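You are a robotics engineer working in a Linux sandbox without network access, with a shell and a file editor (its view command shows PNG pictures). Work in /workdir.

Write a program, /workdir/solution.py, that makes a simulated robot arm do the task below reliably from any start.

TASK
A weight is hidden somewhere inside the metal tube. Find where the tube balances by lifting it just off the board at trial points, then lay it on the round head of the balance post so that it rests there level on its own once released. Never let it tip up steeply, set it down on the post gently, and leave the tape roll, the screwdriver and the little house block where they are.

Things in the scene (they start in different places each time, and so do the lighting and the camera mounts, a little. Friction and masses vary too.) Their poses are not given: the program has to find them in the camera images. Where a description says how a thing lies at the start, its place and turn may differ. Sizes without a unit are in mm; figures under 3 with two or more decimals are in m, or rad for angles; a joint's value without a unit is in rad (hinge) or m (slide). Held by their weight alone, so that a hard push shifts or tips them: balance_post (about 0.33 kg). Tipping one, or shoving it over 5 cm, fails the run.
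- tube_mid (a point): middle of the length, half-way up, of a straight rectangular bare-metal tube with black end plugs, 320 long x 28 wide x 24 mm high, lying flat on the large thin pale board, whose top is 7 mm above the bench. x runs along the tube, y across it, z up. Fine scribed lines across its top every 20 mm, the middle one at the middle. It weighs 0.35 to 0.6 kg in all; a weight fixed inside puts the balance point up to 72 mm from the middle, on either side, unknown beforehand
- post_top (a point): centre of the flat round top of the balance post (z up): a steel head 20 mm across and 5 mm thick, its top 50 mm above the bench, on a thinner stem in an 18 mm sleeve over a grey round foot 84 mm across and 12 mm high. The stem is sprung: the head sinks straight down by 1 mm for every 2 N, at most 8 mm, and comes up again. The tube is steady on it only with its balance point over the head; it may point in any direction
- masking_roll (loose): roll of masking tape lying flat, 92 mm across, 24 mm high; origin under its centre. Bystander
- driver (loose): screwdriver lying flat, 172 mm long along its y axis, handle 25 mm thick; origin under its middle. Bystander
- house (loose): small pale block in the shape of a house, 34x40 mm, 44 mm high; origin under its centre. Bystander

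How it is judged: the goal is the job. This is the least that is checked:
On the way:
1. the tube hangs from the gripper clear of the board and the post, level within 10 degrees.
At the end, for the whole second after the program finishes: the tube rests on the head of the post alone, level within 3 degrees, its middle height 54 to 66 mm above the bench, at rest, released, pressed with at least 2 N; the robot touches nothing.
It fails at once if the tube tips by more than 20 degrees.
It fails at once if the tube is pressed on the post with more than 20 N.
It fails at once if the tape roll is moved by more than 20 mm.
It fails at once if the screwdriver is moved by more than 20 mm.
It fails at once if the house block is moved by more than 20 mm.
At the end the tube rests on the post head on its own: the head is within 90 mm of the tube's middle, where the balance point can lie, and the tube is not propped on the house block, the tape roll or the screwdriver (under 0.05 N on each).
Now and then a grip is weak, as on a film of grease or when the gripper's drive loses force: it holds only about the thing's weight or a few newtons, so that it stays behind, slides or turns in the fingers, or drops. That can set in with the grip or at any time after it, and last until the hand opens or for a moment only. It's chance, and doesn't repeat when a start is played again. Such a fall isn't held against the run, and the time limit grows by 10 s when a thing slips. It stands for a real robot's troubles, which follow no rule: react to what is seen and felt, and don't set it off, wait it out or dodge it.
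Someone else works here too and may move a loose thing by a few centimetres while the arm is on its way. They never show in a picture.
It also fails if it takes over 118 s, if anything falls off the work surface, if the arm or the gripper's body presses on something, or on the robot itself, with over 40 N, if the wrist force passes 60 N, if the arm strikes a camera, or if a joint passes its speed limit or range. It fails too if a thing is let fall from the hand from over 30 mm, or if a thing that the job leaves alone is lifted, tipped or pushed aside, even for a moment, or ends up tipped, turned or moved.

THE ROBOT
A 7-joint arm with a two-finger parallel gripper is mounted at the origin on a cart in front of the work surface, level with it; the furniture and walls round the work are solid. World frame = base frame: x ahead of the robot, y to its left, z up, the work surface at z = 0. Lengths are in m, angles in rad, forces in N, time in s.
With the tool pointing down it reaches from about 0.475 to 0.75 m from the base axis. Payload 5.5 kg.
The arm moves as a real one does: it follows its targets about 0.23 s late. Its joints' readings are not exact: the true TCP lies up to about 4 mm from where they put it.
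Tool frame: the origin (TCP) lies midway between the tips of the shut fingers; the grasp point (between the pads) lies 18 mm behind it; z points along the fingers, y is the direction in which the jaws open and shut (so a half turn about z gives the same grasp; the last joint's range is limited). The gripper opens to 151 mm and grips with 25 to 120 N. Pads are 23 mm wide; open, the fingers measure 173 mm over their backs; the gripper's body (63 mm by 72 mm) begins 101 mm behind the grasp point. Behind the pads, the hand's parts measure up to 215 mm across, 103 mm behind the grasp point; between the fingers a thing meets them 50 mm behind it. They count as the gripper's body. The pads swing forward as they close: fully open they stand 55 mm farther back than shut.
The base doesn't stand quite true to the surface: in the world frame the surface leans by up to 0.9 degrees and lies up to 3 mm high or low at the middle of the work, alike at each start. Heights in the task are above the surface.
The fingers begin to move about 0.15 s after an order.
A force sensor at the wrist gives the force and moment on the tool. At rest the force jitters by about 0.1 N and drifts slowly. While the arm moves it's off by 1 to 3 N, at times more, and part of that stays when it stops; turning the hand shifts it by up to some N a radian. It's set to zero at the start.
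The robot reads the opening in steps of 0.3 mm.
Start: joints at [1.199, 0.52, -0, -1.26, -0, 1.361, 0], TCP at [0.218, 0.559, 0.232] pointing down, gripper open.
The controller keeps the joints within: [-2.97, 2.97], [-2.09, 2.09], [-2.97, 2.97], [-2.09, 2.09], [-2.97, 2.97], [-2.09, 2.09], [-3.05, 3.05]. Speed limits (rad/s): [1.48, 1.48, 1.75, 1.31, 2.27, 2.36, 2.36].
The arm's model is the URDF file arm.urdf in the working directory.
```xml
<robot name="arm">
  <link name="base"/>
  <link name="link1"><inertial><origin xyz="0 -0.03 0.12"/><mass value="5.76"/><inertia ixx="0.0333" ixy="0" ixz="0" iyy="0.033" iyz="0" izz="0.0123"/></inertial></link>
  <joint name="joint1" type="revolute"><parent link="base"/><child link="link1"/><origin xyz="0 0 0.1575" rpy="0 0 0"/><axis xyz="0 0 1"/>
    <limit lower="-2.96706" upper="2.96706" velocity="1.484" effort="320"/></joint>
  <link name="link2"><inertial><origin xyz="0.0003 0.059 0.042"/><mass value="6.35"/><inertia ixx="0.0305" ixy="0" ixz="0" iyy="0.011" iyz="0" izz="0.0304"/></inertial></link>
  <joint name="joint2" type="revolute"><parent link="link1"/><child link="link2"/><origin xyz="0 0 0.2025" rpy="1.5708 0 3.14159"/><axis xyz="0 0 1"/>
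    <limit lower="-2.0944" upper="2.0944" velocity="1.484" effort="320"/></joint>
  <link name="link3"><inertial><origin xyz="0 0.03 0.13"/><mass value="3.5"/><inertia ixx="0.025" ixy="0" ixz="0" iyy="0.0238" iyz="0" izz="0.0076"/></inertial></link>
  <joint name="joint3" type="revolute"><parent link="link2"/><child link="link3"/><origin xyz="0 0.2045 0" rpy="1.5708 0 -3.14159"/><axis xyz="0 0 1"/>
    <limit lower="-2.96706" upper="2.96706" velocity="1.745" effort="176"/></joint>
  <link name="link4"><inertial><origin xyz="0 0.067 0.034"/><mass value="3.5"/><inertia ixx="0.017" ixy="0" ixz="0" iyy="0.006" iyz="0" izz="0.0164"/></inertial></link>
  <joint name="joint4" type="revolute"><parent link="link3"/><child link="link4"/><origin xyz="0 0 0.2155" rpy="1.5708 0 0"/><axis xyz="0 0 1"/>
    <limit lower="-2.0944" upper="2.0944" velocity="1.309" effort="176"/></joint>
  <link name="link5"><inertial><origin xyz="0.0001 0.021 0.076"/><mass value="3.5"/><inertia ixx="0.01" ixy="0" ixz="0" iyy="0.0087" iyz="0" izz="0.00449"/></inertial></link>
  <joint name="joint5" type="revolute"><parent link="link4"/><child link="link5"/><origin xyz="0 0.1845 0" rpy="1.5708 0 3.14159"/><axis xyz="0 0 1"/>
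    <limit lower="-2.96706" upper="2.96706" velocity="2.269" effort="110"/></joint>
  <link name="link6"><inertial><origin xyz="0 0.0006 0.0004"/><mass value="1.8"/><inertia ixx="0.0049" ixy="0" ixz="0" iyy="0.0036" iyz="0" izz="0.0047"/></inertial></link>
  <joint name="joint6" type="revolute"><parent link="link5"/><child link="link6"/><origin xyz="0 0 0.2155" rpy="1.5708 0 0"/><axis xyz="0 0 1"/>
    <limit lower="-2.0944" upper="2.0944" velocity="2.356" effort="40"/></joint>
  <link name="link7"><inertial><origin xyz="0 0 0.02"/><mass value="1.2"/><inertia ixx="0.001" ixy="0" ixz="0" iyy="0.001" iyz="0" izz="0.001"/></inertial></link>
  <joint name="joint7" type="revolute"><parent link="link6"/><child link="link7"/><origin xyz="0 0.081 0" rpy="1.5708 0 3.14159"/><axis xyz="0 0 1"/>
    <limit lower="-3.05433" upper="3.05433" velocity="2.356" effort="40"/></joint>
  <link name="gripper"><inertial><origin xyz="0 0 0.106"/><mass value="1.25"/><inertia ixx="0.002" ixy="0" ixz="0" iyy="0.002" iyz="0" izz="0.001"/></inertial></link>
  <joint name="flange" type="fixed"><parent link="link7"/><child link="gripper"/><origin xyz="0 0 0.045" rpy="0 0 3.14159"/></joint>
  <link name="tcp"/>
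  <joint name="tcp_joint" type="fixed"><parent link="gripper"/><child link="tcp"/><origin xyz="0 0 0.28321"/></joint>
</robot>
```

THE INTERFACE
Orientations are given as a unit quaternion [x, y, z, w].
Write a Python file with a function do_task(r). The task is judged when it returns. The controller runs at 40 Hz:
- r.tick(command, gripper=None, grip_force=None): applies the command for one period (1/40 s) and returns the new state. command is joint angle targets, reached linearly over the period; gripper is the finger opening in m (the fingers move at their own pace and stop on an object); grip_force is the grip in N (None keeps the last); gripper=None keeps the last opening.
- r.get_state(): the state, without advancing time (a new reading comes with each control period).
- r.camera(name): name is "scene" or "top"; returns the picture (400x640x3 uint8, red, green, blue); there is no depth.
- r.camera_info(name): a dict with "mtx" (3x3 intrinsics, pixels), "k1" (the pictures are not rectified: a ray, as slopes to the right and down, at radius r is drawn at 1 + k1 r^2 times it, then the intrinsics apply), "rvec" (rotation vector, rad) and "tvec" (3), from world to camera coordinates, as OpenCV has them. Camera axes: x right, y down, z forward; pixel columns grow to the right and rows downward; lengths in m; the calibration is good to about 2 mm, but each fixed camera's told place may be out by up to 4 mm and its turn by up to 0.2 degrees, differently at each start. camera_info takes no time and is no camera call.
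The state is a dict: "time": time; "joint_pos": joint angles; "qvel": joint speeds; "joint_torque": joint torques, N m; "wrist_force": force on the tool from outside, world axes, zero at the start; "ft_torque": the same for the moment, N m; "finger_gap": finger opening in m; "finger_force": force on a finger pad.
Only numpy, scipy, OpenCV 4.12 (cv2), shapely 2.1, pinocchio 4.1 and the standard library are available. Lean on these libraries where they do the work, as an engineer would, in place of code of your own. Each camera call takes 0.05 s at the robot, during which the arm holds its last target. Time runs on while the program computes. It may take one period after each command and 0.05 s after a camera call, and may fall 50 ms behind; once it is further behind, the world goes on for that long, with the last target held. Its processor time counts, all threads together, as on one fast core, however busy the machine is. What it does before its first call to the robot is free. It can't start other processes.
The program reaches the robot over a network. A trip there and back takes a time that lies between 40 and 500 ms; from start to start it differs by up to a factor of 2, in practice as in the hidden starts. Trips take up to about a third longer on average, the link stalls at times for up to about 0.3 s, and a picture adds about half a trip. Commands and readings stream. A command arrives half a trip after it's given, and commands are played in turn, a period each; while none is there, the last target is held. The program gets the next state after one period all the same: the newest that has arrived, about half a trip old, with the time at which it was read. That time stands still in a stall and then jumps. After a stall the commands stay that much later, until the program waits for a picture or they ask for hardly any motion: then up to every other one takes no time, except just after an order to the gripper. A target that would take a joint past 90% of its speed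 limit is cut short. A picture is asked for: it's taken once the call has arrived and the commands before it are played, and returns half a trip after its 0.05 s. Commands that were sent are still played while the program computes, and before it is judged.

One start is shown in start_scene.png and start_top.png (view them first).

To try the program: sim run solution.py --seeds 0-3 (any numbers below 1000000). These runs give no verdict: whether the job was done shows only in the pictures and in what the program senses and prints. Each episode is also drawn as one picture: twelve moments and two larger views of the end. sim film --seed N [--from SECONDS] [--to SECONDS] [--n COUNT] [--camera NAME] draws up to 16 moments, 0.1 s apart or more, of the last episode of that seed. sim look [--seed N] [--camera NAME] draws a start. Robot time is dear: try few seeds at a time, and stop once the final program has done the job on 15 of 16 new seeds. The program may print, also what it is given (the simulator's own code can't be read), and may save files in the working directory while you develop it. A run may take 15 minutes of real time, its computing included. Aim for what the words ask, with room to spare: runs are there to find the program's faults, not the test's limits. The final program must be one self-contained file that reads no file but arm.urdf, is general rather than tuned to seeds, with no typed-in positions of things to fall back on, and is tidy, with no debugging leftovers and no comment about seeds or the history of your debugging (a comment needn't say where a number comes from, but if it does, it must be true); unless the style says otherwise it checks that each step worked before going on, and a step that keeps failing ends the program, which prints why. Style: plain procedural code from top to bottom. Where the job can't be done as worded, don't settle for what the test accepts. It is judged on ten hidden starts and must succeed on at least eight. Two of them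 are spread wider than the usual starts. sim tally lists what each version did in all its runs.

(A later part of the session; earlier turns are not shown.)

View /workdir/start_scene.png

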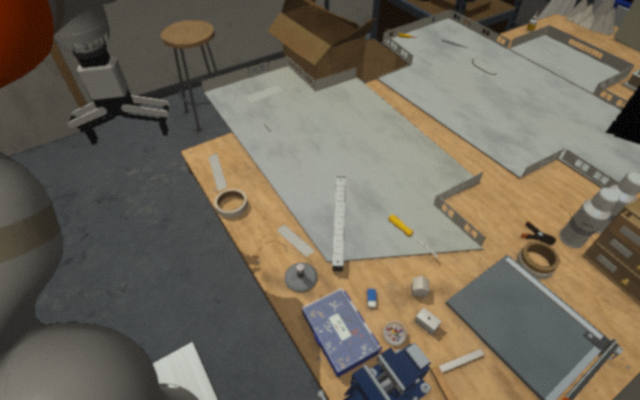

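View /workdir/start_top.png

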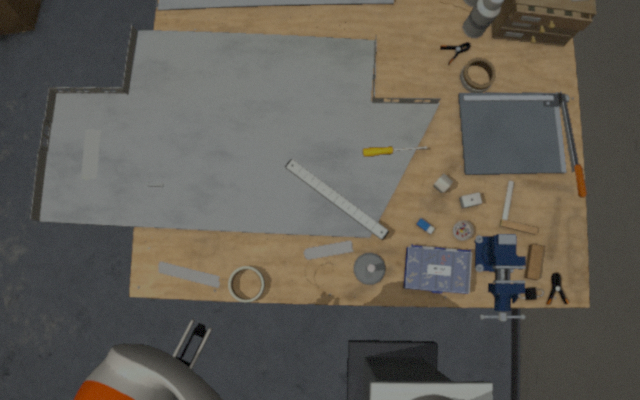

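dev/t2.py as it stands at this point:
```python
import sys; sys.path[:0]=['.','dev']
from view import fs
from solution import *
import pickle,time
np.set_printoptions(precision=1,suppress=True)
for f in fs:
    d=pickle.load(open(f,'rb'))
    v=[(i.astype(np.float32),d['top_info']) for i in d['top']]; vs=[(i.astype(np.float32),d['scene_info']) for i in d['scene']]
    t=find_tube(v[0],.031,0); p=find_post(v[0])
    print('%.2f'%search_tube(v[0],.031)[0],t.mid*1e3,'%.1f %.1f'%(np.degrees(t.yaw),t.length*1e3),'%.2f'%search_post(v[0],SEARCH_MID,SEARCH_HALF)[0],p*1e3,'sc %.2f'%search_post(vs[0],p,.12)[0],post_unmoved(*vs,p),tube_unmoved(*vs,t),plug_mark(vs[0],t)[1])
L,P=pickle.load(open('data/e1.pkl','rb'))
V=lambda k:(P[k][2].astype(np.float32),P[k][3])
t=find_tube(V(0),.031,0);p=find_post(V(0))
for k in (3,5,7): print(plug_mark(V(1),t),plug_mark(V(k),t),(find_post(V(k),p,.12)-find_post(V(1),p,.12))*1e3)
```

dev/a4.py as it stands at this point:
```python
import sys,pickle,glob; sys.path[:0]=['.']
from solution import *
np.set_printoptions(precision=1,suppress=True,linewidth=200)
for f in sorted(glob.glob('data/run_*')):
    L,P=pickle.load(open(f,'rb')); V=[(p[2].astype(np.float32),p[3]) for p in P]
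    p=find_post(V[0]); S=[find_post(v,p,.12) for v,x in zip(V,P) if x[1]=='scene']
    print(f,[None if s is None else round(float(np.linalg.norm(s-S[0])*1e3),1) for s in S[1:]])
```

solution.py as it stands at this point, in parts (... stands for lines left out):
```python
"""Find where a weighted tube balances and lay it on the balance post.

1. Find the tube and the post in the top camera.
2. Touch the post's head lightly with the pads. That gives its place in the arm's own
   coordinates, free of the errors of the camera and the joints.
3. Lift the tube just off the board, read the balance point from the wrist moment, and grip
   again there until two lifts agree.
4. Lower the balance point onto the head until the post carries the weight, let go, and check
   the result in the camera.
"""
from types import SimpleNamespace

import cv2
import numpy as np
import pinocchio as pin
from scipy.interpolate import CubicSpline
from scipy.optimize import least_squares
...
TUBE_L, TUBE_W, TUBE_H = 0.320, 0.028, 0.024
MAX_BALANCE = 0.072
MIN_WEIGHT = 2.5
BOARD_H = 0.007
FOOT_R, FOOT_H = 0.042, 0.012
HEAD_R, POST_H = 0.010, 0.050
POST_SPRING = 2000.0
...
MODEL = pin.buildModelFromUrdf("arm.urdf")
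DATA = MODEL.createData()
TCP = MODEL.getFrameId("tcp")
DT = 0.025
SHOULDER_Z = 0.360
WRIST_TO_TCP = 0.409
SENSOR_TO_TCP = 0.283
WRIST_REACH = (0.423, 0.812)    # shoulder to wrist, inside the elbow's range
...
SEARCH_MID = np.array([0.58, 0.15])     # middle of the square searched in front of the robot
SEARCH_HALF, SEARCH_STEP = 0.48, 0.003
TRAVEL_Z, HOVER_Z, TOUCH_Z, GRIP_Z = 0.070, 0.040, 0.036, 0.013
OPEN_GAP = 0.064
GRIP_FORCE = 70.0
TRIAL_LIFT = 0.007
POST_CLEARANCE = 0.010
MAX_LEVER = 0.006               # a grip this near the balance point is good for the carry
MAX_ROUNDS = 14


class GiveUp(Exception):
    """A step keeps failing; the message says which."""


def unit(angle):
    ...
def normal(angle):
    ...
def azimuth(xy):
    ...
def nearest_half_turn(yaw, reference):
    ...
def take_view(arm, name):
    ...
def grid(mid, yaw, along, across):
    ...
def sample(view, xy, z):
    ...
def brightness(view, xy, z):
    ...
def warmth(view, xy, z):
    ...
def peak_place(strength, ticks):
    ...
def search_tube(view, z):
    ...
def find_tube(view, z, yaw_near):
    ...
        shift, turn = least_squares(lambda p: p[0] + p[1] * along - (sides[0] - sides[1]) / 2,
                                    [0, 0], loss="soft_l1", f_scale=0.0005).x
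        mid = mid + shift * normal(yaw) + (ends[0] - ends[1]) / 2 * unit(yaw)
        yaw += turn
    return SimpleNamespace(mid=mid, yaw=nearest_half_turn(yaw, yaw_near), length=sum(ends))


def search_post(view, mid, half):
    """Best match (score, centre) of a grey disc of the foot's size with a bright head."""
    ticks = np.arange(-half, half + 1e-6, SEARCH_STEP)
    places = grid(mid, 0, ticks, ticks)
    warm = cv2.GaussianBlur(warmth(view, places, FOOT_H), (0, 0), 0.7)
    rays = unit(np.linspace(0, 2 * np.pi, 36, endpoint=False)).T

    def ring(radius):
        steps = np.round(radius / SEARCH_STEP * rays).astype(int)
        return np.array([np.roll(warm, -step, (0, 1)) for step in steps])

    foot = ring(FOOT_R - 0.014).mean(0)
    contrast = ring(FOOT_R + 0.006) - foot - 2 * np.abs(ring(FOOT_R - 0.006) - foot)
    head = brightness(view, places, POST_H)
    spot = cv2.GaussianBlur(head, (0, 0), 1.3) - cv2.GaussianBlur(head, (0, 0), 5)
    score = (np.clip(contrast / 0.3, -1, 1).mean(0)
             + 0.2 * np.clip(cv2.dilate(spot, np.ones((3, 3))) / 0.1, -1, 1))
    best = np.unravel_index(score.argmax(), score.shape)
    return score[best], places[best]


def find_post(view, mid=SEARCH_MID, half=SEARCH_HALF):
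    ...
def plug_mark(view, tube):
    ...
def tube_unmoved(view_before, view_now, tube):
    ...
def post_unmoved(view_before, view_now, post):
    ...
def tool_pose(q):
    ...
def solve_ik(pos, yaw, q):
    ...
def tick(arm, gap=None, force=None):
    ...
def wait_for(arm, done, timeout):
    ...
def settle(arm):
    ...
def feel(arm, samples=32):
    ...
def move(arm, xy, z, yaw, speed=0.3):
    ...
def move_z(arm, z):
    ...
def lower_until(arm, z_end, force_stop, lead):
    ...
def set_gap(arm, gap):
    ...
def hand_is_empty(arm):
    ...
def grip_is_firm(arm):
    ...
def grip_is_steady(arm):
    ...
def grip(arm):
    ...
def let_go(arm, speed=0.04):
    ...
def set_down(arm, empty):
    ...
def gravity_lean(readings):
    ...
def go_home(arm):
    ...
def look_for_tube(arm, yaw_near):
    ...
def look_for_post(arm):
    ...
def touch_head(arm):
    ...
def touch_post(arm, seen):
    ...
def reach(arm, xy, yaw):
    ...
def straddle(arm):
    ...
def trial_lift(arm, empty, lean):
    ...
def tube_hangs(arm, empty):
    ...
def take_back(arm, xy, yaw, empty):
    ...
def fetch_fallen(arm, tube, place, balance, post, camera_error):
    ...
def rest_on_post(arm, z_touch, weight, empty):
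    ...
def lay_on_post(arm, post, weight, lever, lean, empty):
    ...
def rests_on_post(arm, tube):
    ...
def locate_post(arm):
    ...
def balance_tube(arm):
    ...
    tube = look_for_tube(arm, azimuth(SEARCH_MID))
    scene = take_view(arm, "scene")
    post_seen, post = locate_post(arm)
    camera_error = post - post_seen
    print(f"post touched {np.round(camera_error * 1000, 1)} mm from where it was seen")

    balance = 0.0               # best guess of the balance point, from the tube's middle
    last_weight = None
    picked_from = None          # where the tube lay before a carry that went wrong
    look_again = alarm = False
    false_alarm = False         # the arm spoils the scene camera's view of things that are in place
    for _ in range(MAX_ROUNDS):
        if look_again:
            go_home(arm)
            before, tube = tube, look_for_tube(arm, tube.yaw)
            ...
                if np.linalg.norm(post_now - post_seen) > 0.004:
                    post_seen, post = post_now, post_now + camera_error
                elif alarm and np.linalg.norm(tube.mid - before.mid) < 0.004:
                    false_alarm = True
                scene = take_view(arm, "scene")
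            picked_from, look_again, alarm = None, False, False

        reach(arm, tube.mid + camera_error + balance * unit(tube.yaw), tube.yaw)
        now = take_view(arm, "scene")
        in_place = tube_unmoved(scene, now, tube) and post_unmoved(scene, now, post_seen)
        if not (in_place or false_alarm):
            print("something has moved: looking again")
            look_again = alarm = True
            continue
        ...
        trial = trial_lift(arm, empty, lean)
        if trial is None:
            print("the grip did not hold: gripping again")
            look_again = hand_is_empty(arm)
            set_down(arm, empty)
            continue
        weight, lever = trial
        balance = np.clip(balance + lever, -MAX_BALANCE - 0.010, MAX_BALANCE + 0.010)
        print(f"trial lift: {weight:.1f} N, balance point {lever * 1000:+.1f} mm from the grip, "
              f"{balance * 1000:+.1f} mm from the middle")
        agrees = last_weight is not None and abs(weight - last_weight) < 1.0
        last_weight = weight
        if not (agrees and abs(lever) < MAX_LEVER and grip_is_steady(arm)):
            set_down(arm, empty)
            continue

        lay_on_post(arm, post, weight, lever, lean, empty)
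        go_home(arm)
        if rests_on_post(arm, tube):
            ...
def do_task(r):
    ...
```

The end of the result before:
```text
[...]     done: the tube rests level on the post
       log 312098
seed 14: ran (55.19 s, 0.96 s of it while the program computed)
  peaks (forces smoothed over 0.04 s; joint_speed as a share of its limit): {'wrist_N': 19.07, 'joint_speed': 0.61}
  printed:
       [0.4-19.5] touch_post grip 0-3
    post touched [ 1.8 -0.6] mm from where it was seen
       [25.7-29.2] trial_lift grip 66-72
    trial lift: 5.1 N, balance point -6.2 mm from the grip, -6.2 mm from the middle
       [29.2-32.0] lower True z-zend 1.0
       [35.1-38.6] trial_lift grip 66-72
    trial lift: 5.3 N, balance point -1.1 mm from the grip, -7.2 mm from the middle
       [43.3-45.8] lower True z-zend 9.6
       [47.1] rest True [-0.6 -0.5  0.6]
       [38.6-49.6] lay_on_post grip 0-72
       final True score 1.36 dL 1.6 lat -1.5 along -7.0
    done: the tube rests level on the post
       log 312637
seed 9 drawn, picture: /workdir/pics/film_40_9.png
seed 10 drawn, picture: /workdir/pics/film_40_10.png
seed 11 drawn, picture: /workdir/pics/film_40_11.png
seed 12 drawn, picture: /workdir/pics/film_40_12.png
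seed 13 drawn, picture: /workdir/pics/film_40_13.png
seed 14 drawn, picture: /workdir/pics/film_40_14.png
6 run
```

```bash
cd /workdir; python3 - <<'E'
s=open('solution.py').read()
def rep(a,b):
    global s
    assert s.count(a)==1,(a,s.count(a)); s=s.replace(a,b)
rep('''MAX_ROUNDS = 14''','''PROOF_LEVER = 0.010             # a grip that holds this lever is not letting the tube swivel
MAX_ROUNDS = 14''')
rep('''    last_weight = None
    picked_from''','''    aside = 0.0                 # how far from that guess the next trial point lies
    last_weight, proven = None, False
    picked_from''')
rep("camera_error + balance * unit(tube.yaw), tube.yaw)","camera_error + (balance + aside) * unit(tube.yaw), tube.yaw)")
rep("np.clip(balance + lever,","np.clip(balance + aside + lever,")
rep('''        agrees = last_weight is not None and abs(weight - last_weight) < 1.0
        last_weight = weight
''','''        # A tube that swivels in a slippery grip until one end rests on the board also reads as
        # balanced, so a reading counts only after a lift that held a clear moment.
        agrees = proven and abs(weight - last_weight) < 1.0
        last_weight, proven = weight, proven or abs(lever) > PROOF_LEVER
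        aside = 0.0 if proven else -np.copysign(2.5 * PROOF_LEVER, balance)
''')
open('solution.py','w').write(s)
E
cat > dev/t3.py <<'E'
import sys,glob,pickle; sys.path[:0]=['.','dev']
import solution as S, numpy as np, inspect
src=inspect.getsource(S.search_post).replace("return score[best], places[best]","return score,places")
exec(src.replace('def search_post','def sp'),S.__dict__)
V=[(pickle.load(open(f,'rb'))) for f in sorted(glob.glob('data/cap*'))]
V=[(d['top'][0].astype(np.float32),d['top_info']) for d in V]
for v in V:
    sc,pl=S.sp(v,S.SEARCH_MID,S.SEARCH_HALF); o=[]
    for k in range(3):
        b=np.unravel_index(sc.argmax(),sc.shape); o.append('%.2f (%.2f,%.2f)'%(sc[b],*pl[b])); sc[np.linalg.norm(pl-pl[b],axis=-1)<.04]=-1
    print(*o)
E
python3 dev/t3.py
```

```text
1.19 (0.43,0.21) 0.77 (0.48,-0.14) 0.47 (0.89,-0.11)
1.20 (0.39,0.18) 0.71 (0.48,-0.15) 0.47 (0.89,-0.11)
1.10 (0.45,0.20) 0.59 (0.48,-0.15) 0.48 (0.89,-0.11)
1.05 (0.44,0.24) 0.76 (0.48,-0.14) 0.48 (0.89,-0.11)
1.10 (0.42,0.31) 0.51 (0.49,-0.15) 0.46 (0.90,-0.11)
1.20 (0.40,0.20) 0.74 (0.48,-0.14) 0.48 (0.90,-0.11)
1.20 (0.42,0.18) 0.52 (0.56,0.20) 0.44 (0.89,-0.11)
1.20 (0.42,0.21) 0.76 (0.48,-0.15) 0.49 (0.89,-0.12)
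0.99 (0.44,0.24) 0.50 (0.89,-0.11) 0.40 (0.48,-0.15)
1.20 (0.42,0.26) 0.70 (0.49,-0.14) 0.44 (0.89,-0.10)
0.99 (0.43,0.29) 0.72 (0.49,-0.14) 0.47 (0.89,-0.10)
1.15 (0.42,0.33) 0.71 (0.49,-0.15) 0.44 (0.90,-0.11)
1.20 (0.45,0.16) 0.68 (0.49,-0.15) 0.45 (0.90,-0.11)
1.20 (0.45,0.16) 0.74 (0.49,-0.15) 0.44 (0.90,-0.12)
1.19 (0.40,0.22) 0.72 (0.48,-0.15) 0.45 (0.89,-0.11)
1.20 (0.41,0.26) 0.75 (0.48,-0.15) 0.47 (0.89,-0.11)
1.20 (0.42,0.24) 0.43 (0.90,-0.11) 0.41 (0.56,0.18)
1.09 (0.44,0.20) 0.73 (0.48,-0.15) 0.46 (0.85,0.12)
1.11 (0.45,0.35) 0.81 (0.49,-0.15) 0.48 (0.90,-0.11)
1.20 (0.43,0.18) 0.77 (0.49,-0.15) 0.47 (0.90,-0.11)
```

```bash
cd /workdir; python3 - <<'E'
s=open('solution.py').read()
a='''    score = (np.clip(contrast / 0.3, -1, 1).mean(0)
'''
assert a in s
s=s.replace(a,'''    tint = np.maximum(np.abs(foot) - 0.25, 0)
    score = (np.clip(contrast / 0.3, -1, 1).mean(0) - 2 * tint
''')
open('solution.py','w').write(s)
E
python3 dev/t3.py; python3 dev/t2.py | cut -c1-90 | head -20; python3 dev/a4.py
cat > dev/rest.py <<'E'

_gh=go_home
_lay2=lay_on_post
_S={}
def lay_on_post(arm,*a):
    _lay2(arm,*a); _S['t']=arm.state['time']
_r3=rests_on_post
def rests_on_post(arm,tube):
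    ok=_r3(arm,tube); v=take_view(arm,'top'); n=find_tube(v,.072,tube.yaw); out=[]
    for _ in range(6):
        v=take_view(arm,'scene'); e=[]
        for s in (1,-1):
            t=TUBE_L/2+np.arange(-.025,.02,.0005)
            row=brightness(v,grid(n.mid,n.yaw,s*t,np.linspace(-.006,.006,7)),.072).mean(1); e.append(round(float(peak_place(-np.gradient(row),t))*1e3,1))
        out.append(e)
    print('   ends',out); return ok
E
cat solution.py dev/tail.py dev/rest.py > dev/dbg.py; sim run dev/dbg.py --seeds 14-15
```

```text
1.19 (0.43,0.21) 0.47 (0.89,-0.11) 0.39 (0.73,-0.11)
1.20 (0.39,0.18) 0.47 (0.89,-0.11) 0.39 (0.73,-0.12)
1.10 (0.45,0.20) 0.48 (0.89,-0.11) 0.37 (0.87,0.07)
1.05 (0.44,0.24) 0.48 (0.89,-0.11) 0.44 (0.56,0.19)
1.10 (0.42,0.31) 0.46 (0.90,-0.11) 0.39 (0.14,-0.12)
1.20 (0.40,0.20) 0.48 (0.90,-0.11) 0.36 (0.74,-0.11)
1.20 (0.42,0.18) 0.52 (0.56,0.20) 0.44 (0.89,-0.11)
1.20 (0.42,0.21) 0.49 (0.89,-0.12) 0.45 (0.56,0.19)
0.99 (0.44,0.24) 0.50 (0.89,-0.11) 0.40 (0.48,-0.15)
1.20 (0.42,0.26) 0.44 (0.89,-0.10) 0.38 (0.73,0.11)
0.99 (0.43,0.29) 0.47 (0.89,-0.10) 0.47 (0.86,0.16)
1.15 (0.42,0.33) 0.44 (0.90,-0.11) 0.40 (0.56,0.19)
1.20 (0.45,0.16) 0.45 (0.90,-0.11) 0.37 (0.74,-0.12)
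1.20 (0.45,0.16) 0.44 (0.90,-0.12) 0.40 (0.13,-0.09)
1.19 (0.40,0.22) 0.45 (0.89,-0.11) 0.40 (0.31,0.59)
1.20 (0.41,0.26) 0.47 (0.89,-0.11) 0.45 (0.30,0.59)
1.20 (0.42,0.24) 0.43 (0.90,-0.11) 0.41 (0.56,0.18)
1.09 (0.44,0.20) 0.46 (0.85,0.12) 0.44 (0.57,0.19)
1.11 (0.45,0.35) 0.48 (0.90,-0.11) 0.47 (0.70,0.12)
1.20 (0.43,0.18) 0.47 (0.90,-0.11) 0.40 (0.14,-0.19)
1.17 [634.2 271.6] 47.0 310.5 1.19 [434.8 207.2] sc 1.20 True True 3.4122524
1.33 [610.8 301.9] 43.6 311.1 1.20 [394.  178.9] sc 1.20 True True 3.2965624
1.39 [604.1 322.9] 50.8 310.8 1.10 [452.2 198. ] sc 1.15 True True 4.174992
1.40 [637.  272.4] 47.5 311.0 1.05 [439.3 240.3] sc 1.10 True True 3.2904334
1.40 [635.1 320.1] 42.0 311.9 1.10 [423.9 312. ] sc 1.15 True True 3.4145892
1.12 [607.9 316.3] 53.8 310.7 1.20 [399.1 204.5] sc 1.20 True True 4.199504
1.40 [630.3 285.2] 52.1 310.6 1.20 [418.4 182.8] sc 1.20 True True 3.4349775
1.39 [612.  259.4] 53.1 311.2 1.20 [423.  207.7] sc 1.20 True True 3.3079607
1.40 [598.  300.9] 44.8 311.2 0.99 [436.6 237.9] sc 1.11 True True 3.415811
1.39 [627.  282.1] 60.1 309.9 1.20 [414.6 255.3] sc 1.20 True True 4.0414357
1.40 [637.5 282.1] 46.9 310.7 0.99 [429.  294.7] sc 1.10 True True 3.4110546
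1.40 [609.2 258.4] 56.8 312.1 1.15 [421.3 330.7] sc 1.16 True True 4.076786
1.39 [610.8 321. ] 52.5 312.0 1.20 [450.5 155.6] sc 1.20 True True 3.3152065
1.39 [605.1 315.8] 42.6 311.6 1.20 [445.  159.7] sc 1.20 True True 3.434689
1.39 [629.6 296.1] 41.5 310.6 1.19 [398.9 219.2] sc 1.20 True True 3.4541523
1.39 [612.9 333.7] 52.6 310.2 1.20 [413.  255.6] sc 1.20 True True 4.0505195
1.39 [611.1 283.1] 60.6 311.2 1.20 [416.2 236.5] sc 1.20 True True 4.121119
1.40 [637.8 279.6] 58.0 311.5 1.09 [442.8 202.9] sc 1.11 True True 4.071539
1.39 [636.6 317.9] 46.8 311.0 1.11 [444.4 343.9] sc 1.14 True True 3.9497569
1.39 [612.5 304.5] 54.9 311.5 1.20 [431.2 175.7] sc 1.20 True True 3.376333
data/run_271581.pkl [1.1, 1.1, 0.9]
data/run_271620.pkl [2.4, 2.7, 2.5, 1.0, 1.2]
data/run_280538.pkl [1.7, 1.8, 1.8, 6.0, 6.0, 6.2]
data/run_290213.pkl [0.5, 0.7, 0.5]
data/run_290739.pkl [1.4, 1.2]
data/run_298460.pkl [2.0, 2.0]
data/run_301834.pkl [1.1, 1.2, 1.4, 1.3, 1.1]
data/run_302733.pkl [1.4, 1.4, 1.2, 1.3, 1.3, 1.2]
data/run_303317.pkl [1.4, 1.7, 1.6, 1.4]
data/run_303534.pkl [1.8, 1.4, 1.7, 1.7]
data/run_303743.pkl [2.1, 1.8, 1.2, 1.9]
data/run_304496.pkl [1.2, 1.2]
data/run_312067.pkl [0.8, 1.0, 0.8, 0.8]
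data/run_312098.pkl [1.7, 1.6, 1.6, 1.8]
data/run_312637.pkl [1.4, 1.4]
seed 14: ran (67.4 s, 1.22 s of it while the program computed)
  peaks (forces smoothed over 0.04 s; joint_speed as a share of its limit): {'wrist_N': 19.07, 'joint_speed': 0.61}
  printed:
       [0.4-19.5] touch_post grip 0-3
    post touched [ 1.8 -0.6] mm from where it was seen
       [25.8-29.2] trial_lift grip 66-72
    trial lift: 5.1 N, balance point -6.8 mm from the grip, -6.8 mm from the middle
       [29.2-32.0] lower True z-zend 1.0
       [35.3-38.8] trial_lift grip 66-72
    trial lift: 5.4 N, balance point -23.3 mm from the grip, -5.1 mm from the middle
       [38.8-41.6] lower True z-zend 0.9
       [44.9-48.4] trial_lift grip 66-72
    trial lift: 4.9 N, balance point -2.0 mm from the grip, -7.0 mm from the middle
       [53.1-55.6] lower True z-zend 9.5
       [56.9] rest True [-0.5 -0.4  0.7]
       [48.4-59.4] lay_on_post grip 0-72
       final True score 1.38 dL 1.9 lat -1.6 along -6.8
       ends [[152.2, 158.5], [152.1, 158.6], [151.9, 158.4], [151.9, 158.7], [152.2, 158.7], [152.0, 158.5]]
    done: the tube rests level on the post
       log 312637
seed 15: ran (64.06 s, 1.12 s of it while the program computed)
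  peaks (forces smoothed over 0.04 s; joint_speed as a share of its limit): {'wrist_N': 17.17, 'joint_speed': 0.61}
  printed:
       [0.4-21.2] touch_post grip 0-14
    post touched [ 0.3 -0.1] mm from where it was seen
       [27.8-31.4] trial_lift grip 65-71
    trial lift: 5.1 N, balance point +48.8 mm from the grip, +48.8 mm from the middle
       [31.4-34.3] lower True z-zend 0.9
       [38.1-41.8] trial_lift grip 65-72
    trial lift: 5.3 N, balance point +1.9 mm from the grip, +50.8 mm from the middle
       [47.9-50.9] lower True z-zend 9.3
       [52.2] rest True [-0.8 -0.6  1.8]
       [41.8-54.8] lay_on_post grip 0-72
       final True score 1.40 dL 1.1 lat -1.4 along 51.7
       ends [[153.3, 159.9], [153.4, 160.0], [153.5, 160.0], [153.3, 160.0], [153.3, 160.0], [153.3, 160.1]]
    done: the tube rests level on the post
       log 305452
seed 14 drawn, picture: /workdir/pics/film_42_14.png
seed 15 drawn, picture: /workdir/pics/film_42_15.png
2 run
```

```bash
cd /workdir; sed -i 's/   again there until two lifts agree\./   again there until a further lift confirms it./' solution.py; awk 'length>100' solution.py; sed -n '/^def tick/,$p' solution.py; sim run solution.py --seeds 100-107
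```

```text
def tick(arm, gap=None, force=None):
    arm.state = arm.robot.tick(arm.q, gripper=gap, grip_force=force)
    arm.least_grip = min(arm.least_grip, arm.state["finger_force"])
    arm.most_grip = max(arm.most_grip, arm.state["finger_force"])


def wait_for(arm, done, timeout):
    """Hold still until done(state); False if that takes longer than timeout."""
    deadline = arm.state["time"] + timeout
    while not done(arm.state):
        if arm.state["time"] > deadline:
            return False
        tick(arm)
    return True


def settle(arm):
    """Wait until the readings show the arm at rest on its target."""
    earliest = arm.state["time"] + 0.5
    if not wait_for(arm, lambda s: s["time"] > earliest and np.abs(s["qvel"]).max() < 0.005
                    and np.abs(s["joint_pos"] - arm.q).max() < 0.006, 4.0):
        raise GiveUp("the arm does not come to rest on its target")


def feel(arm, samples=32):
    """Mean force, moment and joint torques over a number of fresh readings."""
    readings = {}
    while len(readings) < samples:
        tick(arm)
        readings[arm.state["time"]] = arm.state
    force, moment, torque = (np.mean([s[key] for s in readings.values()], axis=0)
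                             for key in ("wrist_force", "ft_torque", "joint_torque"))
    return SimpleNamespace(force=force, moment=moment, torque=torque, q=arm.q.copy())


def move(arm, xy, z, yaw, speed=0.3):
    """Send a smooth straight move, well inside the joints' speed limits."""
    pos = np.append(xy, z)
    shares = np.linspace(0, 1, 21)
    knots = [arm.q]
    for share in shares[1:]:
        knots.append(solve_ik(arm.pos + share * (pos - arm.pos),
                              arm.yaw + share * (yaw - arm.yaw), knots[-1]))
    path = CubicSpline(shares, knots)
    duration = max(0.6 + np.linalg.norm(pos - arm.pos) / speed,
                   3.0 * (np.abs(path(shares, 1)) / MODEL.velocityLimit).max())
    for t in np.linspace(0, 1, int(duration / DT) + 1)[1:]:
        arm.q = path(t ** 3 * (10 - 15 * t + 6 * t ** 2))
        tick(arm)
    arm.pos, arm.yaw = pos, yaw


def move_z(arm, z):
    move(arm, arm.pos[:2], z, arm.yaw, speed=0.15)


def lower_until(arm, z_end, force_stop, lead):
    """Creep down until the upward force passes force_stop; False if z_end comes first.

    The target is never more than lead below the last height read, which bounds the contact
    force however late the readings come.
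    """
    while True:
        z_read = tool_pose(arm.state["joint_pos"]).translation[2]
        touched = arm.state["wrist_force"][2] > force_stop
        arm.pos[2] = z_read if touched else max(arm.pos[2] - 2.5 * lead * DT, z_read - lead, z_end)
        arm.q = solve_ik(arm.pos, arm.yaw, arm.q)
        tick(arm)
        if touched or z_read < z_end + 0.0005:
            return touched


def set_gap(arm, gap):
    tick(arm, gap)
    if not wait_for(arm, lambda s: abs(s["finger_gap"] - gap) < 0.003, 3.0):
        raise GiveUp(f"the fingers do not reach an opening of {gap * 1000:.0f} mm")


def hand_is_empty(arm):
    return arm.state["finger_gap"] < TUBE_W - 0.009


def grip_is_firm(arm):
    """True if the fingers have held the tube at full force ever since they closed."""
    return arm.least_grip > 0.8 * GRIP_FORCE and not hand_is_empty(arm)


def grip_is_steady(arm):
    """Firm, and without the jump in finger force that comes with a brief slip."""
    return grip_is_firm(arm) and arm.most_grip < 1.09 * GRIP_FORCE


def grip(arm):
    set_gap(arm, TUBE_W + 0.012)
    for gap in np.arange(TUBE_W + 0.012, TUBE_W - 0.013, -0.025 * DT):
        tick(arm, gap, GRIP_FORCE)
    wait_for(arm, lambda s: s["finger_force"] > 0.9 * GRIP_FORCE, 1.0)
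    arm.least_grip = arm.most_grip = arm.state["finger_force"]
    return grip_is_firm(arm)


def let_go(arm, speed=0.04):
    for gap in np.arange(arm.state["finger_gap"] - 0.002, TUBE_W + 0.006, speed * DT):
        tick(arm, gap)
    set_gap(arm, OPEN_GAP)


def set_down(arm, empty):
    """Lower the tube until the board carries it, and let go."""
    lower_until(arm, GRIP_Z, empty.force[2] + 1.0, lead=0.001)
    let_go(arm)


def gravity_lean(readings):
    """Horizontal part of gravity's direction, from what joint 1 holds at different azimuths."""
    upright = MODEL.gravity.linear.copy()
    rows = np.zeros((len(readings), 2))
    for axis in (0, 1):
        MODEL.gravity.linear = -upright[2] * np.eye(3)[axis]
        rows[:, axis] = [pin.computeGeneralizedGravity(MODEL, DATA, x.q)[0] for x in readings]
    MODEL.gravity.linear = upright
    return np.linalg.lstsq(rows, [x.torque[0] for x in readings], rcond=0.1)[0]


# ---------------------------------------------------------------- the steps

def go_home(arm):
    """Take the open hand back to its start, where it hides nothing from the cameras."""
    if np.allclose(arm.pos, arm.home):
        return
    if arm.pos[2] < TRAVEL_Z:
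        move_z(arm, TRAVEL_Z)
    move(arm, arm.home[:2], arm.home[2], arm.home_yaw)
    settle(arm)


def look_for_tube(arm, yaw_near):
    for _ in range(3):
        tube = find_tube(take_view(arm, "top"), BOARD_H + TUBE_H, yaw_near)
        if tube is not None:
            return tube
    raise GiveUp("the tube is not to be seen")


def look_for_post(arm):
    for _ in range(3):
        post = find_post(take_view(arm, "top"))
        if post is not None:
            return post
    raise GiveUp("the post is not to be seen")


def touch_head(arm):
    """Close slowly until a pad meets the head; its offset along the jaws, or None."""
    start = 2 * HEAD_R + 0.028
    settle(arm)
    set_gap(arm, start)
    wait_for(arm, lambda s: s["finger_gap"] < start + 0.0005, 0.5)
    rest = feel(arm, 12)
    for gap in np.arange(start, 2 * HEAD_R - 0.008, -0.007 * DT):
        tick(arm, gap)
        push = (arm.state["ft_torque"] - rest.moment)[:2] @ unit(arm.yaw) / SENSOR_TO_TCP
        if abs(push) > 0.25 or arm.state["finger_force"] > 1.0:
            break
    else:
        return None
    narrowest = arm.state["finger_gap"]
    for _ in range(80):
        tick(arm, OPEN_GAP)
        narrowest = min(narrowest, arm.state["finger_gap"])
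        if arm.state["finger_gap"] > start:
            break
    return np.sign(push) * max(narrowest / 2 - HEAD_R, 0) * normal(arm.yaw)


def touch_post(arm, seen):
    """Centre of the head in the arm's coordinates, from two touches at right angles; or None."""
    centre = seen
    tick(arm, OPEN_GAP)
    move(arm, centre, TRAVEL_Z, azimuth(seen) + np.pi / 4)
    for yaw in azimuth(seen) + np.array([np.pi / 4, -np.pi / 4]):
        move(arm, centre, TOUCH_Z, yaw)
        offset = touch_head(arm)
        if offset is None:
            centre = None
            break
        centre = centre + offset
    set_gap(arm, OPEN_GAP)
    move_z(arm, TRAVEL_Z)
    return centre


def reach(arm, xy, yaw):
    """Bring the open hand to xy: to just above the tube, or along it if already astride it."""
    if arm.pos[2] > HOVER_Z:
        move(arm, xy, TRAVEL_Z, yaw)
        move_z(arm, HOVER_Z)
    else:
        move(arm, xy, GRIP_Z, yaw, speed=0.15)
    settle(arm)


def straddle(arm):
    """Lower the open hand round the tube; returns the empty hand's reading."""
    if arm.pos[2] > GRIP_Z:
        move_z(arm, GRIP_Z)
        settle(arm)
    return feel(arm)


def trial_lift(arm, empty, lean):
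    """Grip and lift the tube just off the board, and keep it there.

    Returns its weight and how far along the tube the balance point lies from the grip, or None
    if the grip did not hold.
    """
    if not grip(arm):
        return None
    move_z(arm, GRIP_Z + TRIAL_LIFT)
    settle(arm)
    loaded = feel(arm)
    weight = empty.force[2] - loaded.force[2]
    if not grip_is_firm(arm) or weight < MIN_WEIGHT:
        return None
    moment = loaded.moment - empty.moment
    from_sensor = np.array([moment[1], -moment[0]]) / weight + SENSOR_TO_TCP * lean
    from_grip = from_sensor - SENSOR_TO_TCP * tool_pose(arm.q).rotation[:2, 2]
    return weight, from_grip @ unit(arm.yaw)


def tube_hangs(arm, empty):
    settle(arm)
    return not hand_is_empty(arm) and feel(arm, 4).force[2] < empty.force[2] - MIN_WEIGHT / 2


def take_back(arm, xy, yaw, empty):
    """Return the raised tube to its place on the board and let go; False if it was lost."""
    if arm.pos[2] > HOVER_Z and tube_hangs(arm, empty):
        move(arm, xy, arm.pos[2], yaw, speed=0.15)
        if tube_hangs(arm, empty):
            move_z(arm, GRIP_Z + 0.017)
    if not tube_hangs(arm, empty):
        let_go(arm)
        return False
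    set_down(arm, empty)
    return True


def fetch_fallen(arm, tube, place, balance, post, camera_error):
    """Bring a fallen tube back to its place on the board, gripping it clear of the post."""
    mid = tube.mid + camera_error
    at = balance
    post_at = (post - mid) @ unit(tube.yaw)
    post_aside = abs((post - mid) @ normal(tube.yaw))
    room = FOOT_R + 0.016
    if post_aside < OPEN_GAP / 2 + room and abs(at - post_at) < room:
        at = post_at + np.copysign(room, at - post_at)
    reach(arm, mid + at * unit(tube.yaw), tube.yaw)
    empty = straddle(arm)
    if not grip(arm):
        let_go(arm)
        return False
    move_z(arm, GRIP_Z + POST_H + POST_CLEARANCE)
    return take_back(arm, place.mid + camera_error + at * unit(place.yaw), place.yaw, empty)


def rest_on_post(arm, z_touch, weight, empty):
    """Lower the tube until the post carries its weight; False if it meets no post."""
    hanging = feel(arm, 8).force[2]
    if not grip_is_firm(arm) and hanging > empty.force[2] - weight / 2:
        return True             # it has slid down onto the head already
    if not lower_until(arm, z_touch - 0.010, hanging + 2.5, lead=0.002):
        return False
    carried = 2.5
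    for _ in range(6):
        if grip_is_firm(arm):
            move_z(arm, arm.pos[2] - (weight + 1.0 - carried) / POST_SPRING)
        settle(arm)
        carried = feel(arm, 8).force[2] - hanging
        if carried > weight - 0.5 or not grip_is_firm(arm):
            return True
    return False


def lay_on_post(arm, post, weight, lever, lean, empty):
    """Carry the hanging tube to the post and let go; take it back if that goes wrong."""
    pick, pick_yaw = arm.pos[:2].copy(), arm.yaw
    # Pointing roughly at the robot, the tube keeps away from the clutter beside the post.
    outward = nearest_half_turn(azimuth(post), pick_yaw)
    yaw = np.clip(pick_yaw, outward - 0.35, outward + 0.35)
    over = post - lever * unit(yaw)
    beside = over + np.copysign(0.035, (pick - over) @ normal(yaw)) * normal(yaw)
    z_touch = GRIP_Z + POST_H - BOARD_H + lean @ (over - pick)
    z_carry = z_touch + POST_CLEARANCE
    for xy, heading in ((pick, pick_yaw), (beside, yaw), (over, yaw)):
        if not grip_is_steady(arm):
            break
        move(arm, xy, z_carry, heading, speed=0.15)
    else:
        settle(arm)
        if rest_on_post(arm, z_touch, weight, empty):
            let_go(arm, speed=0.012)
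            move_z(arm, z_carry + 0.040)
            return
        move_z(arm, z_carry + POST_CLEARANCE)
    print("the carry went wrong")
    take_back(arm, pick, pick_yaw, empty)


def rests_on_post(arm, tube):
    """Seen from above, a tube that has tipped or fallen looks shorter than one on the post."""
    for _ in range(2):
        now = find_tube(take_view(arm, "top"), POST_H + TUBE_H - 0.002, tube.yaw)
        if now is not None and now.length > tube.length - 0.005:
            return True
    return False


def locate_post(arm):
    """The post's place as the top camera sees it, and as the fingers find it."""
    for _ in range(2):
        go_home(arm)
        seen = look_for_post(arm)
        touched = touch_post(arm, seen)
        if touched is not None:
            return seen, touched
    raise GiveUp("the fingers do not meet the post's head")


def balance_tube(arm):
    at_home = feel(arm, 16)
    tube = look_for_tube(arm, azimuth(SEARCH_MID))
    scene = take_view(arm, "scene")
    post_seen, post = locate_post(arm)
    camera_error = post - post_seen
    print(f"post touched {np.round(camera_error * 1000, 1)} mm from where it was seen")

    balance = 0.0               # best guess of the balance point, from the tube's middle
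    aside = 0.0                 # how far from that guess the next trial point lies
    last_weight, proven = None, False
    picked_from = None          # where the tube lay before a carry that went wrong
    look_again = alarm = False
    false_alarm = False         # the arm spoils the scene camera's view of things that are in place
    for _ in range(MAX_ROUNDS):
        if look_again:
            go_home(arm)
            before, tube = tube, look_for_tube(arm, tube.yaw)
            if picked_from is not None and np.linalg.norm(tube.mid - picked_from.mid) > 0.025:
                print("fetching the fallen tube")
                if not fetch_fallen(arm, tube, picked_from, balance, post, camera_error):
                    continue
                tube = picked_from
            else:
                post_now = look_for_post(arm)
                if np.linalg.norm(post_now - post_seen) > 0.004:
                    post_seen, post = post_now, post_now + camera_error
                elif alarm and np.linalg.norm(tube.mid - before.mid) < 0.004:
                    false_alarm = True
                scene = take_view(arm, "scene")
            picked_from, look_again, alarm = None, False, False

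        reach(arm, tube.mid + camera_error + (balance + aside) * unit(tube.yaw), tube.yaw)
        now = take_view(arm, "scene")
        in_place = tube_unmoved(scene, now, tube) and post_unmoved(scene, now, post_seen)
        if not (in_place or false_alarm):
            print("something has moved: looking again")
            look_again = alarm = True
            continue

        scene = now
        empty = straddle(arm)
        lean = gravity_lean([at_home, empty])
        trial = trial_lift(arm, empty, lean)
        if trial is None:
            print("the grip did not hold: gripping again")
            look_again = hand_is_empty(arm)
            set_down(arm, empty)
            continue
        weight, lever = trial
        balance = np.clip(balance + aside + lever, -MAX_BALANCE - 0.010, MAX_BALANCE + 0.010)
        print(f"trial lift: {weight:.1f} N, balance point {lever * 1000:+.1f} mm from the grip, "
              f"{balance * 1000:+.1f} mm from the middle")
        # A tube that swivels in a slippery grip until one end rests on the board also reads as
        # balanced, so a reading counts only after a lift that held a clear moment.
        agrees = proven and abs(weight - last_weight) < 1.0
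        last_weight, proven = weight, proven or abs(lever) > PROOF_LEVER
        aside = 0.0 if proven else -np.copysign(2.5 * PROOF_LEVER, balance)
        if not (agrees and abs(lever) < MAX_LEVER and grip_is_steady(arm)):
            set_down(arm, empty)
            continue

        lay_on_post(arm, post, weight, lever, lean, empty)
        go_home(arm)
        if rests_on_post(arm, tube):
            return
        print("the tube is not resting on the post: looking again")
        picked_from, look_again = tube, True
    raise GiveUp(f"the tube is not on the post after {MAX_ROUNDS} rounds")


def do_task(r):
    cv2.setNumThreads(1)
    state = r.get_state()
    q = np.array(state["joint_pos"])
    pose = tool_pose(q)
    yaw = azimuth(pose.rotation[:, 0])
    arm = SimpleNamespace(robot=r, state=state, q=q, pos=pose.translation.copy(), yaw=yaw,
                          home=pose.translation.copy(), home_yaw=yaw,
                          least_grip=0.0, most_grip=0.0)
    try:
        balance_tube(arm)
        print("done: the tube rests level on the post")
    except GiveUp as reason:
        print(f"gave up: {reason}")
seed 100: ran (52.84 s, 0.5 s of it while the program computed)
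  peaks (forces smoothed over 0.04 s; joint_speed as a share of its limit): {'wrist_N': 17.84, 'joint_speed': 0.6}
  printed:
    post touched [2.4 6.8] mm from where it was seen
    trial lift: 5.2 N, balance point -10.7 mm from the grip, -10.7 mm from the middle
    trial lift: 5.0 N, balance point +0.4 mm from the grip, -10.3 mm from the middle
    done: the tube rests level on the post
seed 101: ran (51.02 s, 0.53 s of it while the program computed)
  peaks (forces smoothed over 0.04 s; joint_speed as a share of its limit): {'wrist_N': 19.2, 'joint_speed': 0.6}
  printed:
    post touched [-0.3  2.5] mm from where it was seen
    trial lift: 5.5 N, balance point -55.5 mm from the grip, -55.5 mm from the middle
    trial lift: 5.4 N, balance point -1.9 mm from the grip, -57.4 mm from the middle
    done: the tube rests level on the post
seed 102: ran (105.37 s, 1.27 s of it while the program computed)
  peaks (forces smoothed over 0.04 s; joint_speed as a share of its limit): {'wrist_N': 18.78, 'joint_speed': 0.6}; upsets: ['balance_tube was moved 26 mm at 3.9 s']
  printed:
    post touched [-1.7  0.4] mm from where it was seen
    something has moved: looking again
    trial lift: 5.2 N, balance point +4.6 mm from the grip, +4.6 mm from the middle
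    trial lift: 5.1 N, balance point +25.9 mm from the grip, +5.5 mm from the middle
    trial lift: 5.3 N, balance point -1.9 mm from the grip, +3.5 mm from the middle
    the carry went wrong
    the tube is not resting on the post: looking again
    trial lift: 5.6 N, balance point +1.0 mm from the grip, +4.5 mm from the middle
    done: the tube rests level on the post
seed 103: ran (64.64 s, 0.75 s of it while the program computed)
  peaks (forces smoothed over 0.04 s; joint_speed as a share of its limit): {'wrist_N': 19.96, 'joint_speed': 0.61}; upsets: ['balance_tube was moved 18 mm at 4.2 s']
  printed:
    post touched [-0.5 -4.9] mm from where it was seen
    something has moved: looking again
    trial lift: 3.9 N, balance point +55.0 mm from the grip, +55.0 mm from the middle
    trial lift: 4.4 N, balance point -4.4 mm from the grip, +50.6 mm from the middle
    done: the tube rests level on the post
seed 104: ran (54.24 s, 0.42 s of it while the program computed)
  peaks (forces smoothed over 0.04 s; joint_speed as a share of its limit): {'wrist_N': 19.49, 'joint_speed': 0.61}
  printed:
    post touched [3.6 1.5] mm from where it was seen
    trial lift: 5.5 N, balance point -31.1 mm from the grip, -31.1 mm from the middle
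    trial lift: 5.3 N, balance point -2.1 mm from the grip, -33.2 mm from the middle
    done: the tube rests level on the post
seed 105: ran (68.33 s, 0.76 s of it while the program computed)
  peaks (forces smoothed over 0.04 s; joint_speed as a share of its limit): {'wrist_N': 16.91, 'joint_speed': 0.6}; upsets: ['balance_tube was moved 29 mm at 20.3 s']
  printed:
    post touched [-1.  -3.7] mm from where it was seen
    something has moved: looking again
    trial lift: 5.5 N, balance point +40.6 mm from the grip, +40.6 mm from the middle
    trial lift: 5.7 N, balance point +2.1 mm from the grip, +42.8 mm from the middle
    done: the tube rests level on the post
seed 106: ran (117.52 s, 1.22 s of it while the program computed)
  peaks (forces smoothed over 0.04 s; joint_speed as a share of its limit): {'wrist_N': 19.98, 'joint_speed': 0.6}
  printed:
    post touched [1.4 4.2] mm from where it was seen
    trial lift: 4.4 N, balance point +50.0 mm from the grip, +50.0 mm from the middle
    trial lift: 4.2 N, balance point -0.8 mm from the grip, +49.2 mm from the middle
    the carry went wrong
    the tube is not resting on the post: looking again
    fetching the fallen tube
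    something has moved: looking again
    trial lift: 4.6 N, balance point -3.8 mm from the grip, +45.4 mm from the middle
    done: the tube rests level on the post
seed 107: ran (63.24 s, 0.51 s of it while the program computed)
  peaks (forces smoothed over 0.04 s; joint_speed as a share of its limit): {'wrist_N': 17.28, 'joint_speed': 0.6}
  printed:
    post touched [0.1 3. ] mm from where it was seen
    the grip did not hold: gripping again
    trial lift: 4.5 N, balance point +58.1 mm from the grip, +58.1 mm from the middle
    trial lift: 4.6 N, balance point +0.2 mm from the grip, +58.3 mm from the middle
    done: the tube rests level on the post
seed 100 drawn, picture: /workdir/pics/film_50_100.png
seed 101 drawn, picture: /workdir/pics/film_50_101.png
seed 102 drawn, picture: /workdir/pics/film_50_102.png
seed 103 drawn, picture: /workdir/pics/film_50_103.png
seed 104 drawn, picture: /workdir/pics/film_50_104.png
seed 105 drawn, picture: /workdir/pics/film_50_105.png
seed 106 drawn, picture: /workdir/pics/film_50_106.png
seed 107 drawn, picture: /workdir/pics/film_50_107.png
8 run
```

View /workdir/pics/film_50_106.png

```bash
cd /workdir; sim film --seed 106 --from 40 --to 55 --n 16; sim film --seed 102 --from 57 --to 82 --n 16
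```

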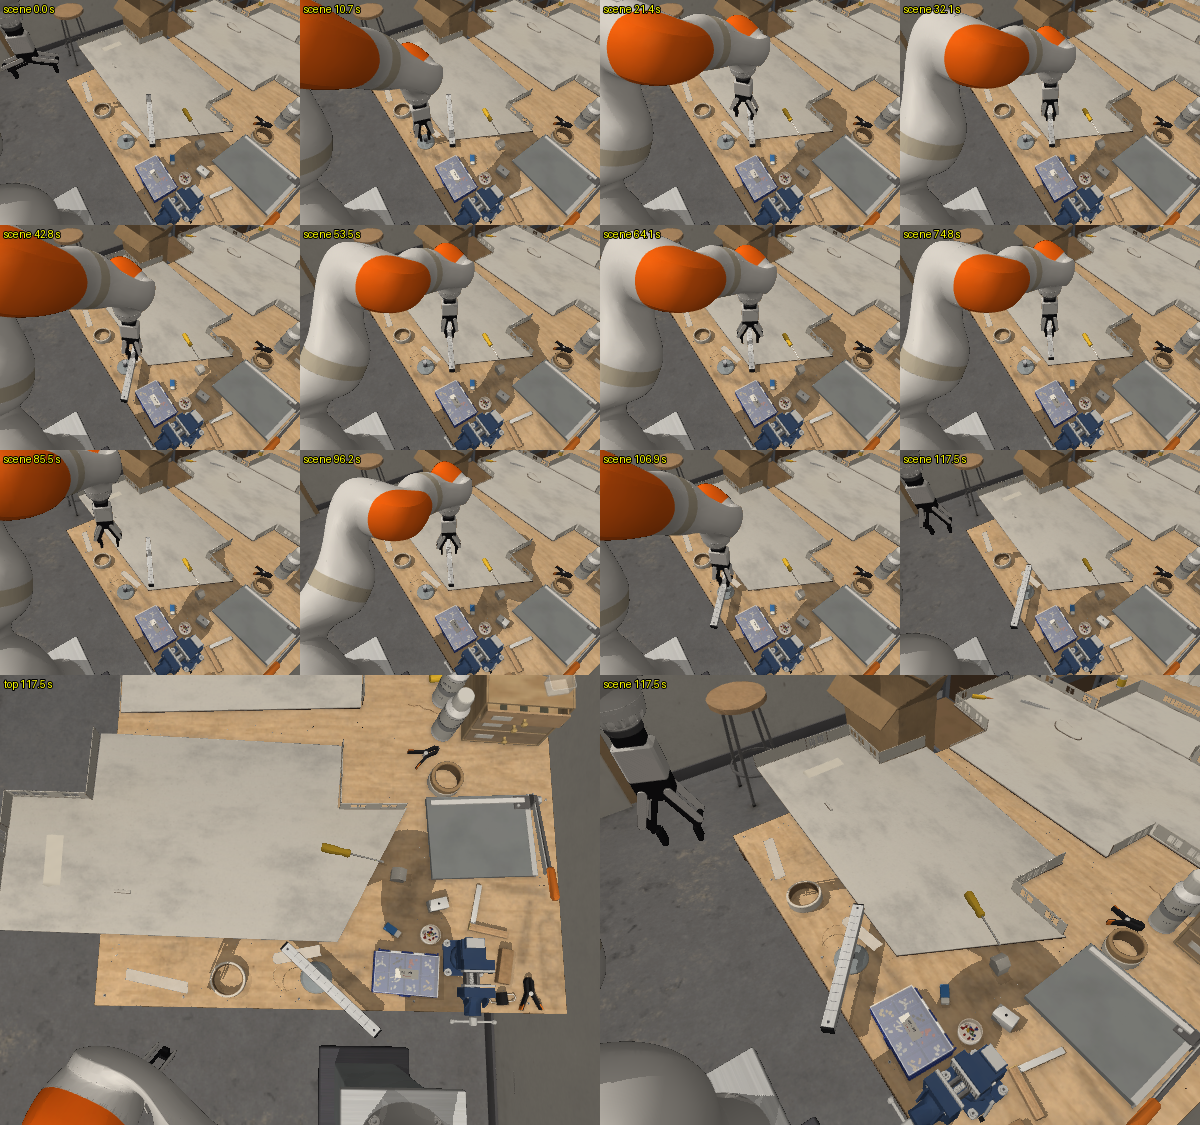

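```text
picture: /workdir/pics/part_1_106.png
picture: /workdir/pics/part_2_102.png
```

View /workdir/pics/part_1_106.png

View /workdir/pics/part_2_102.png

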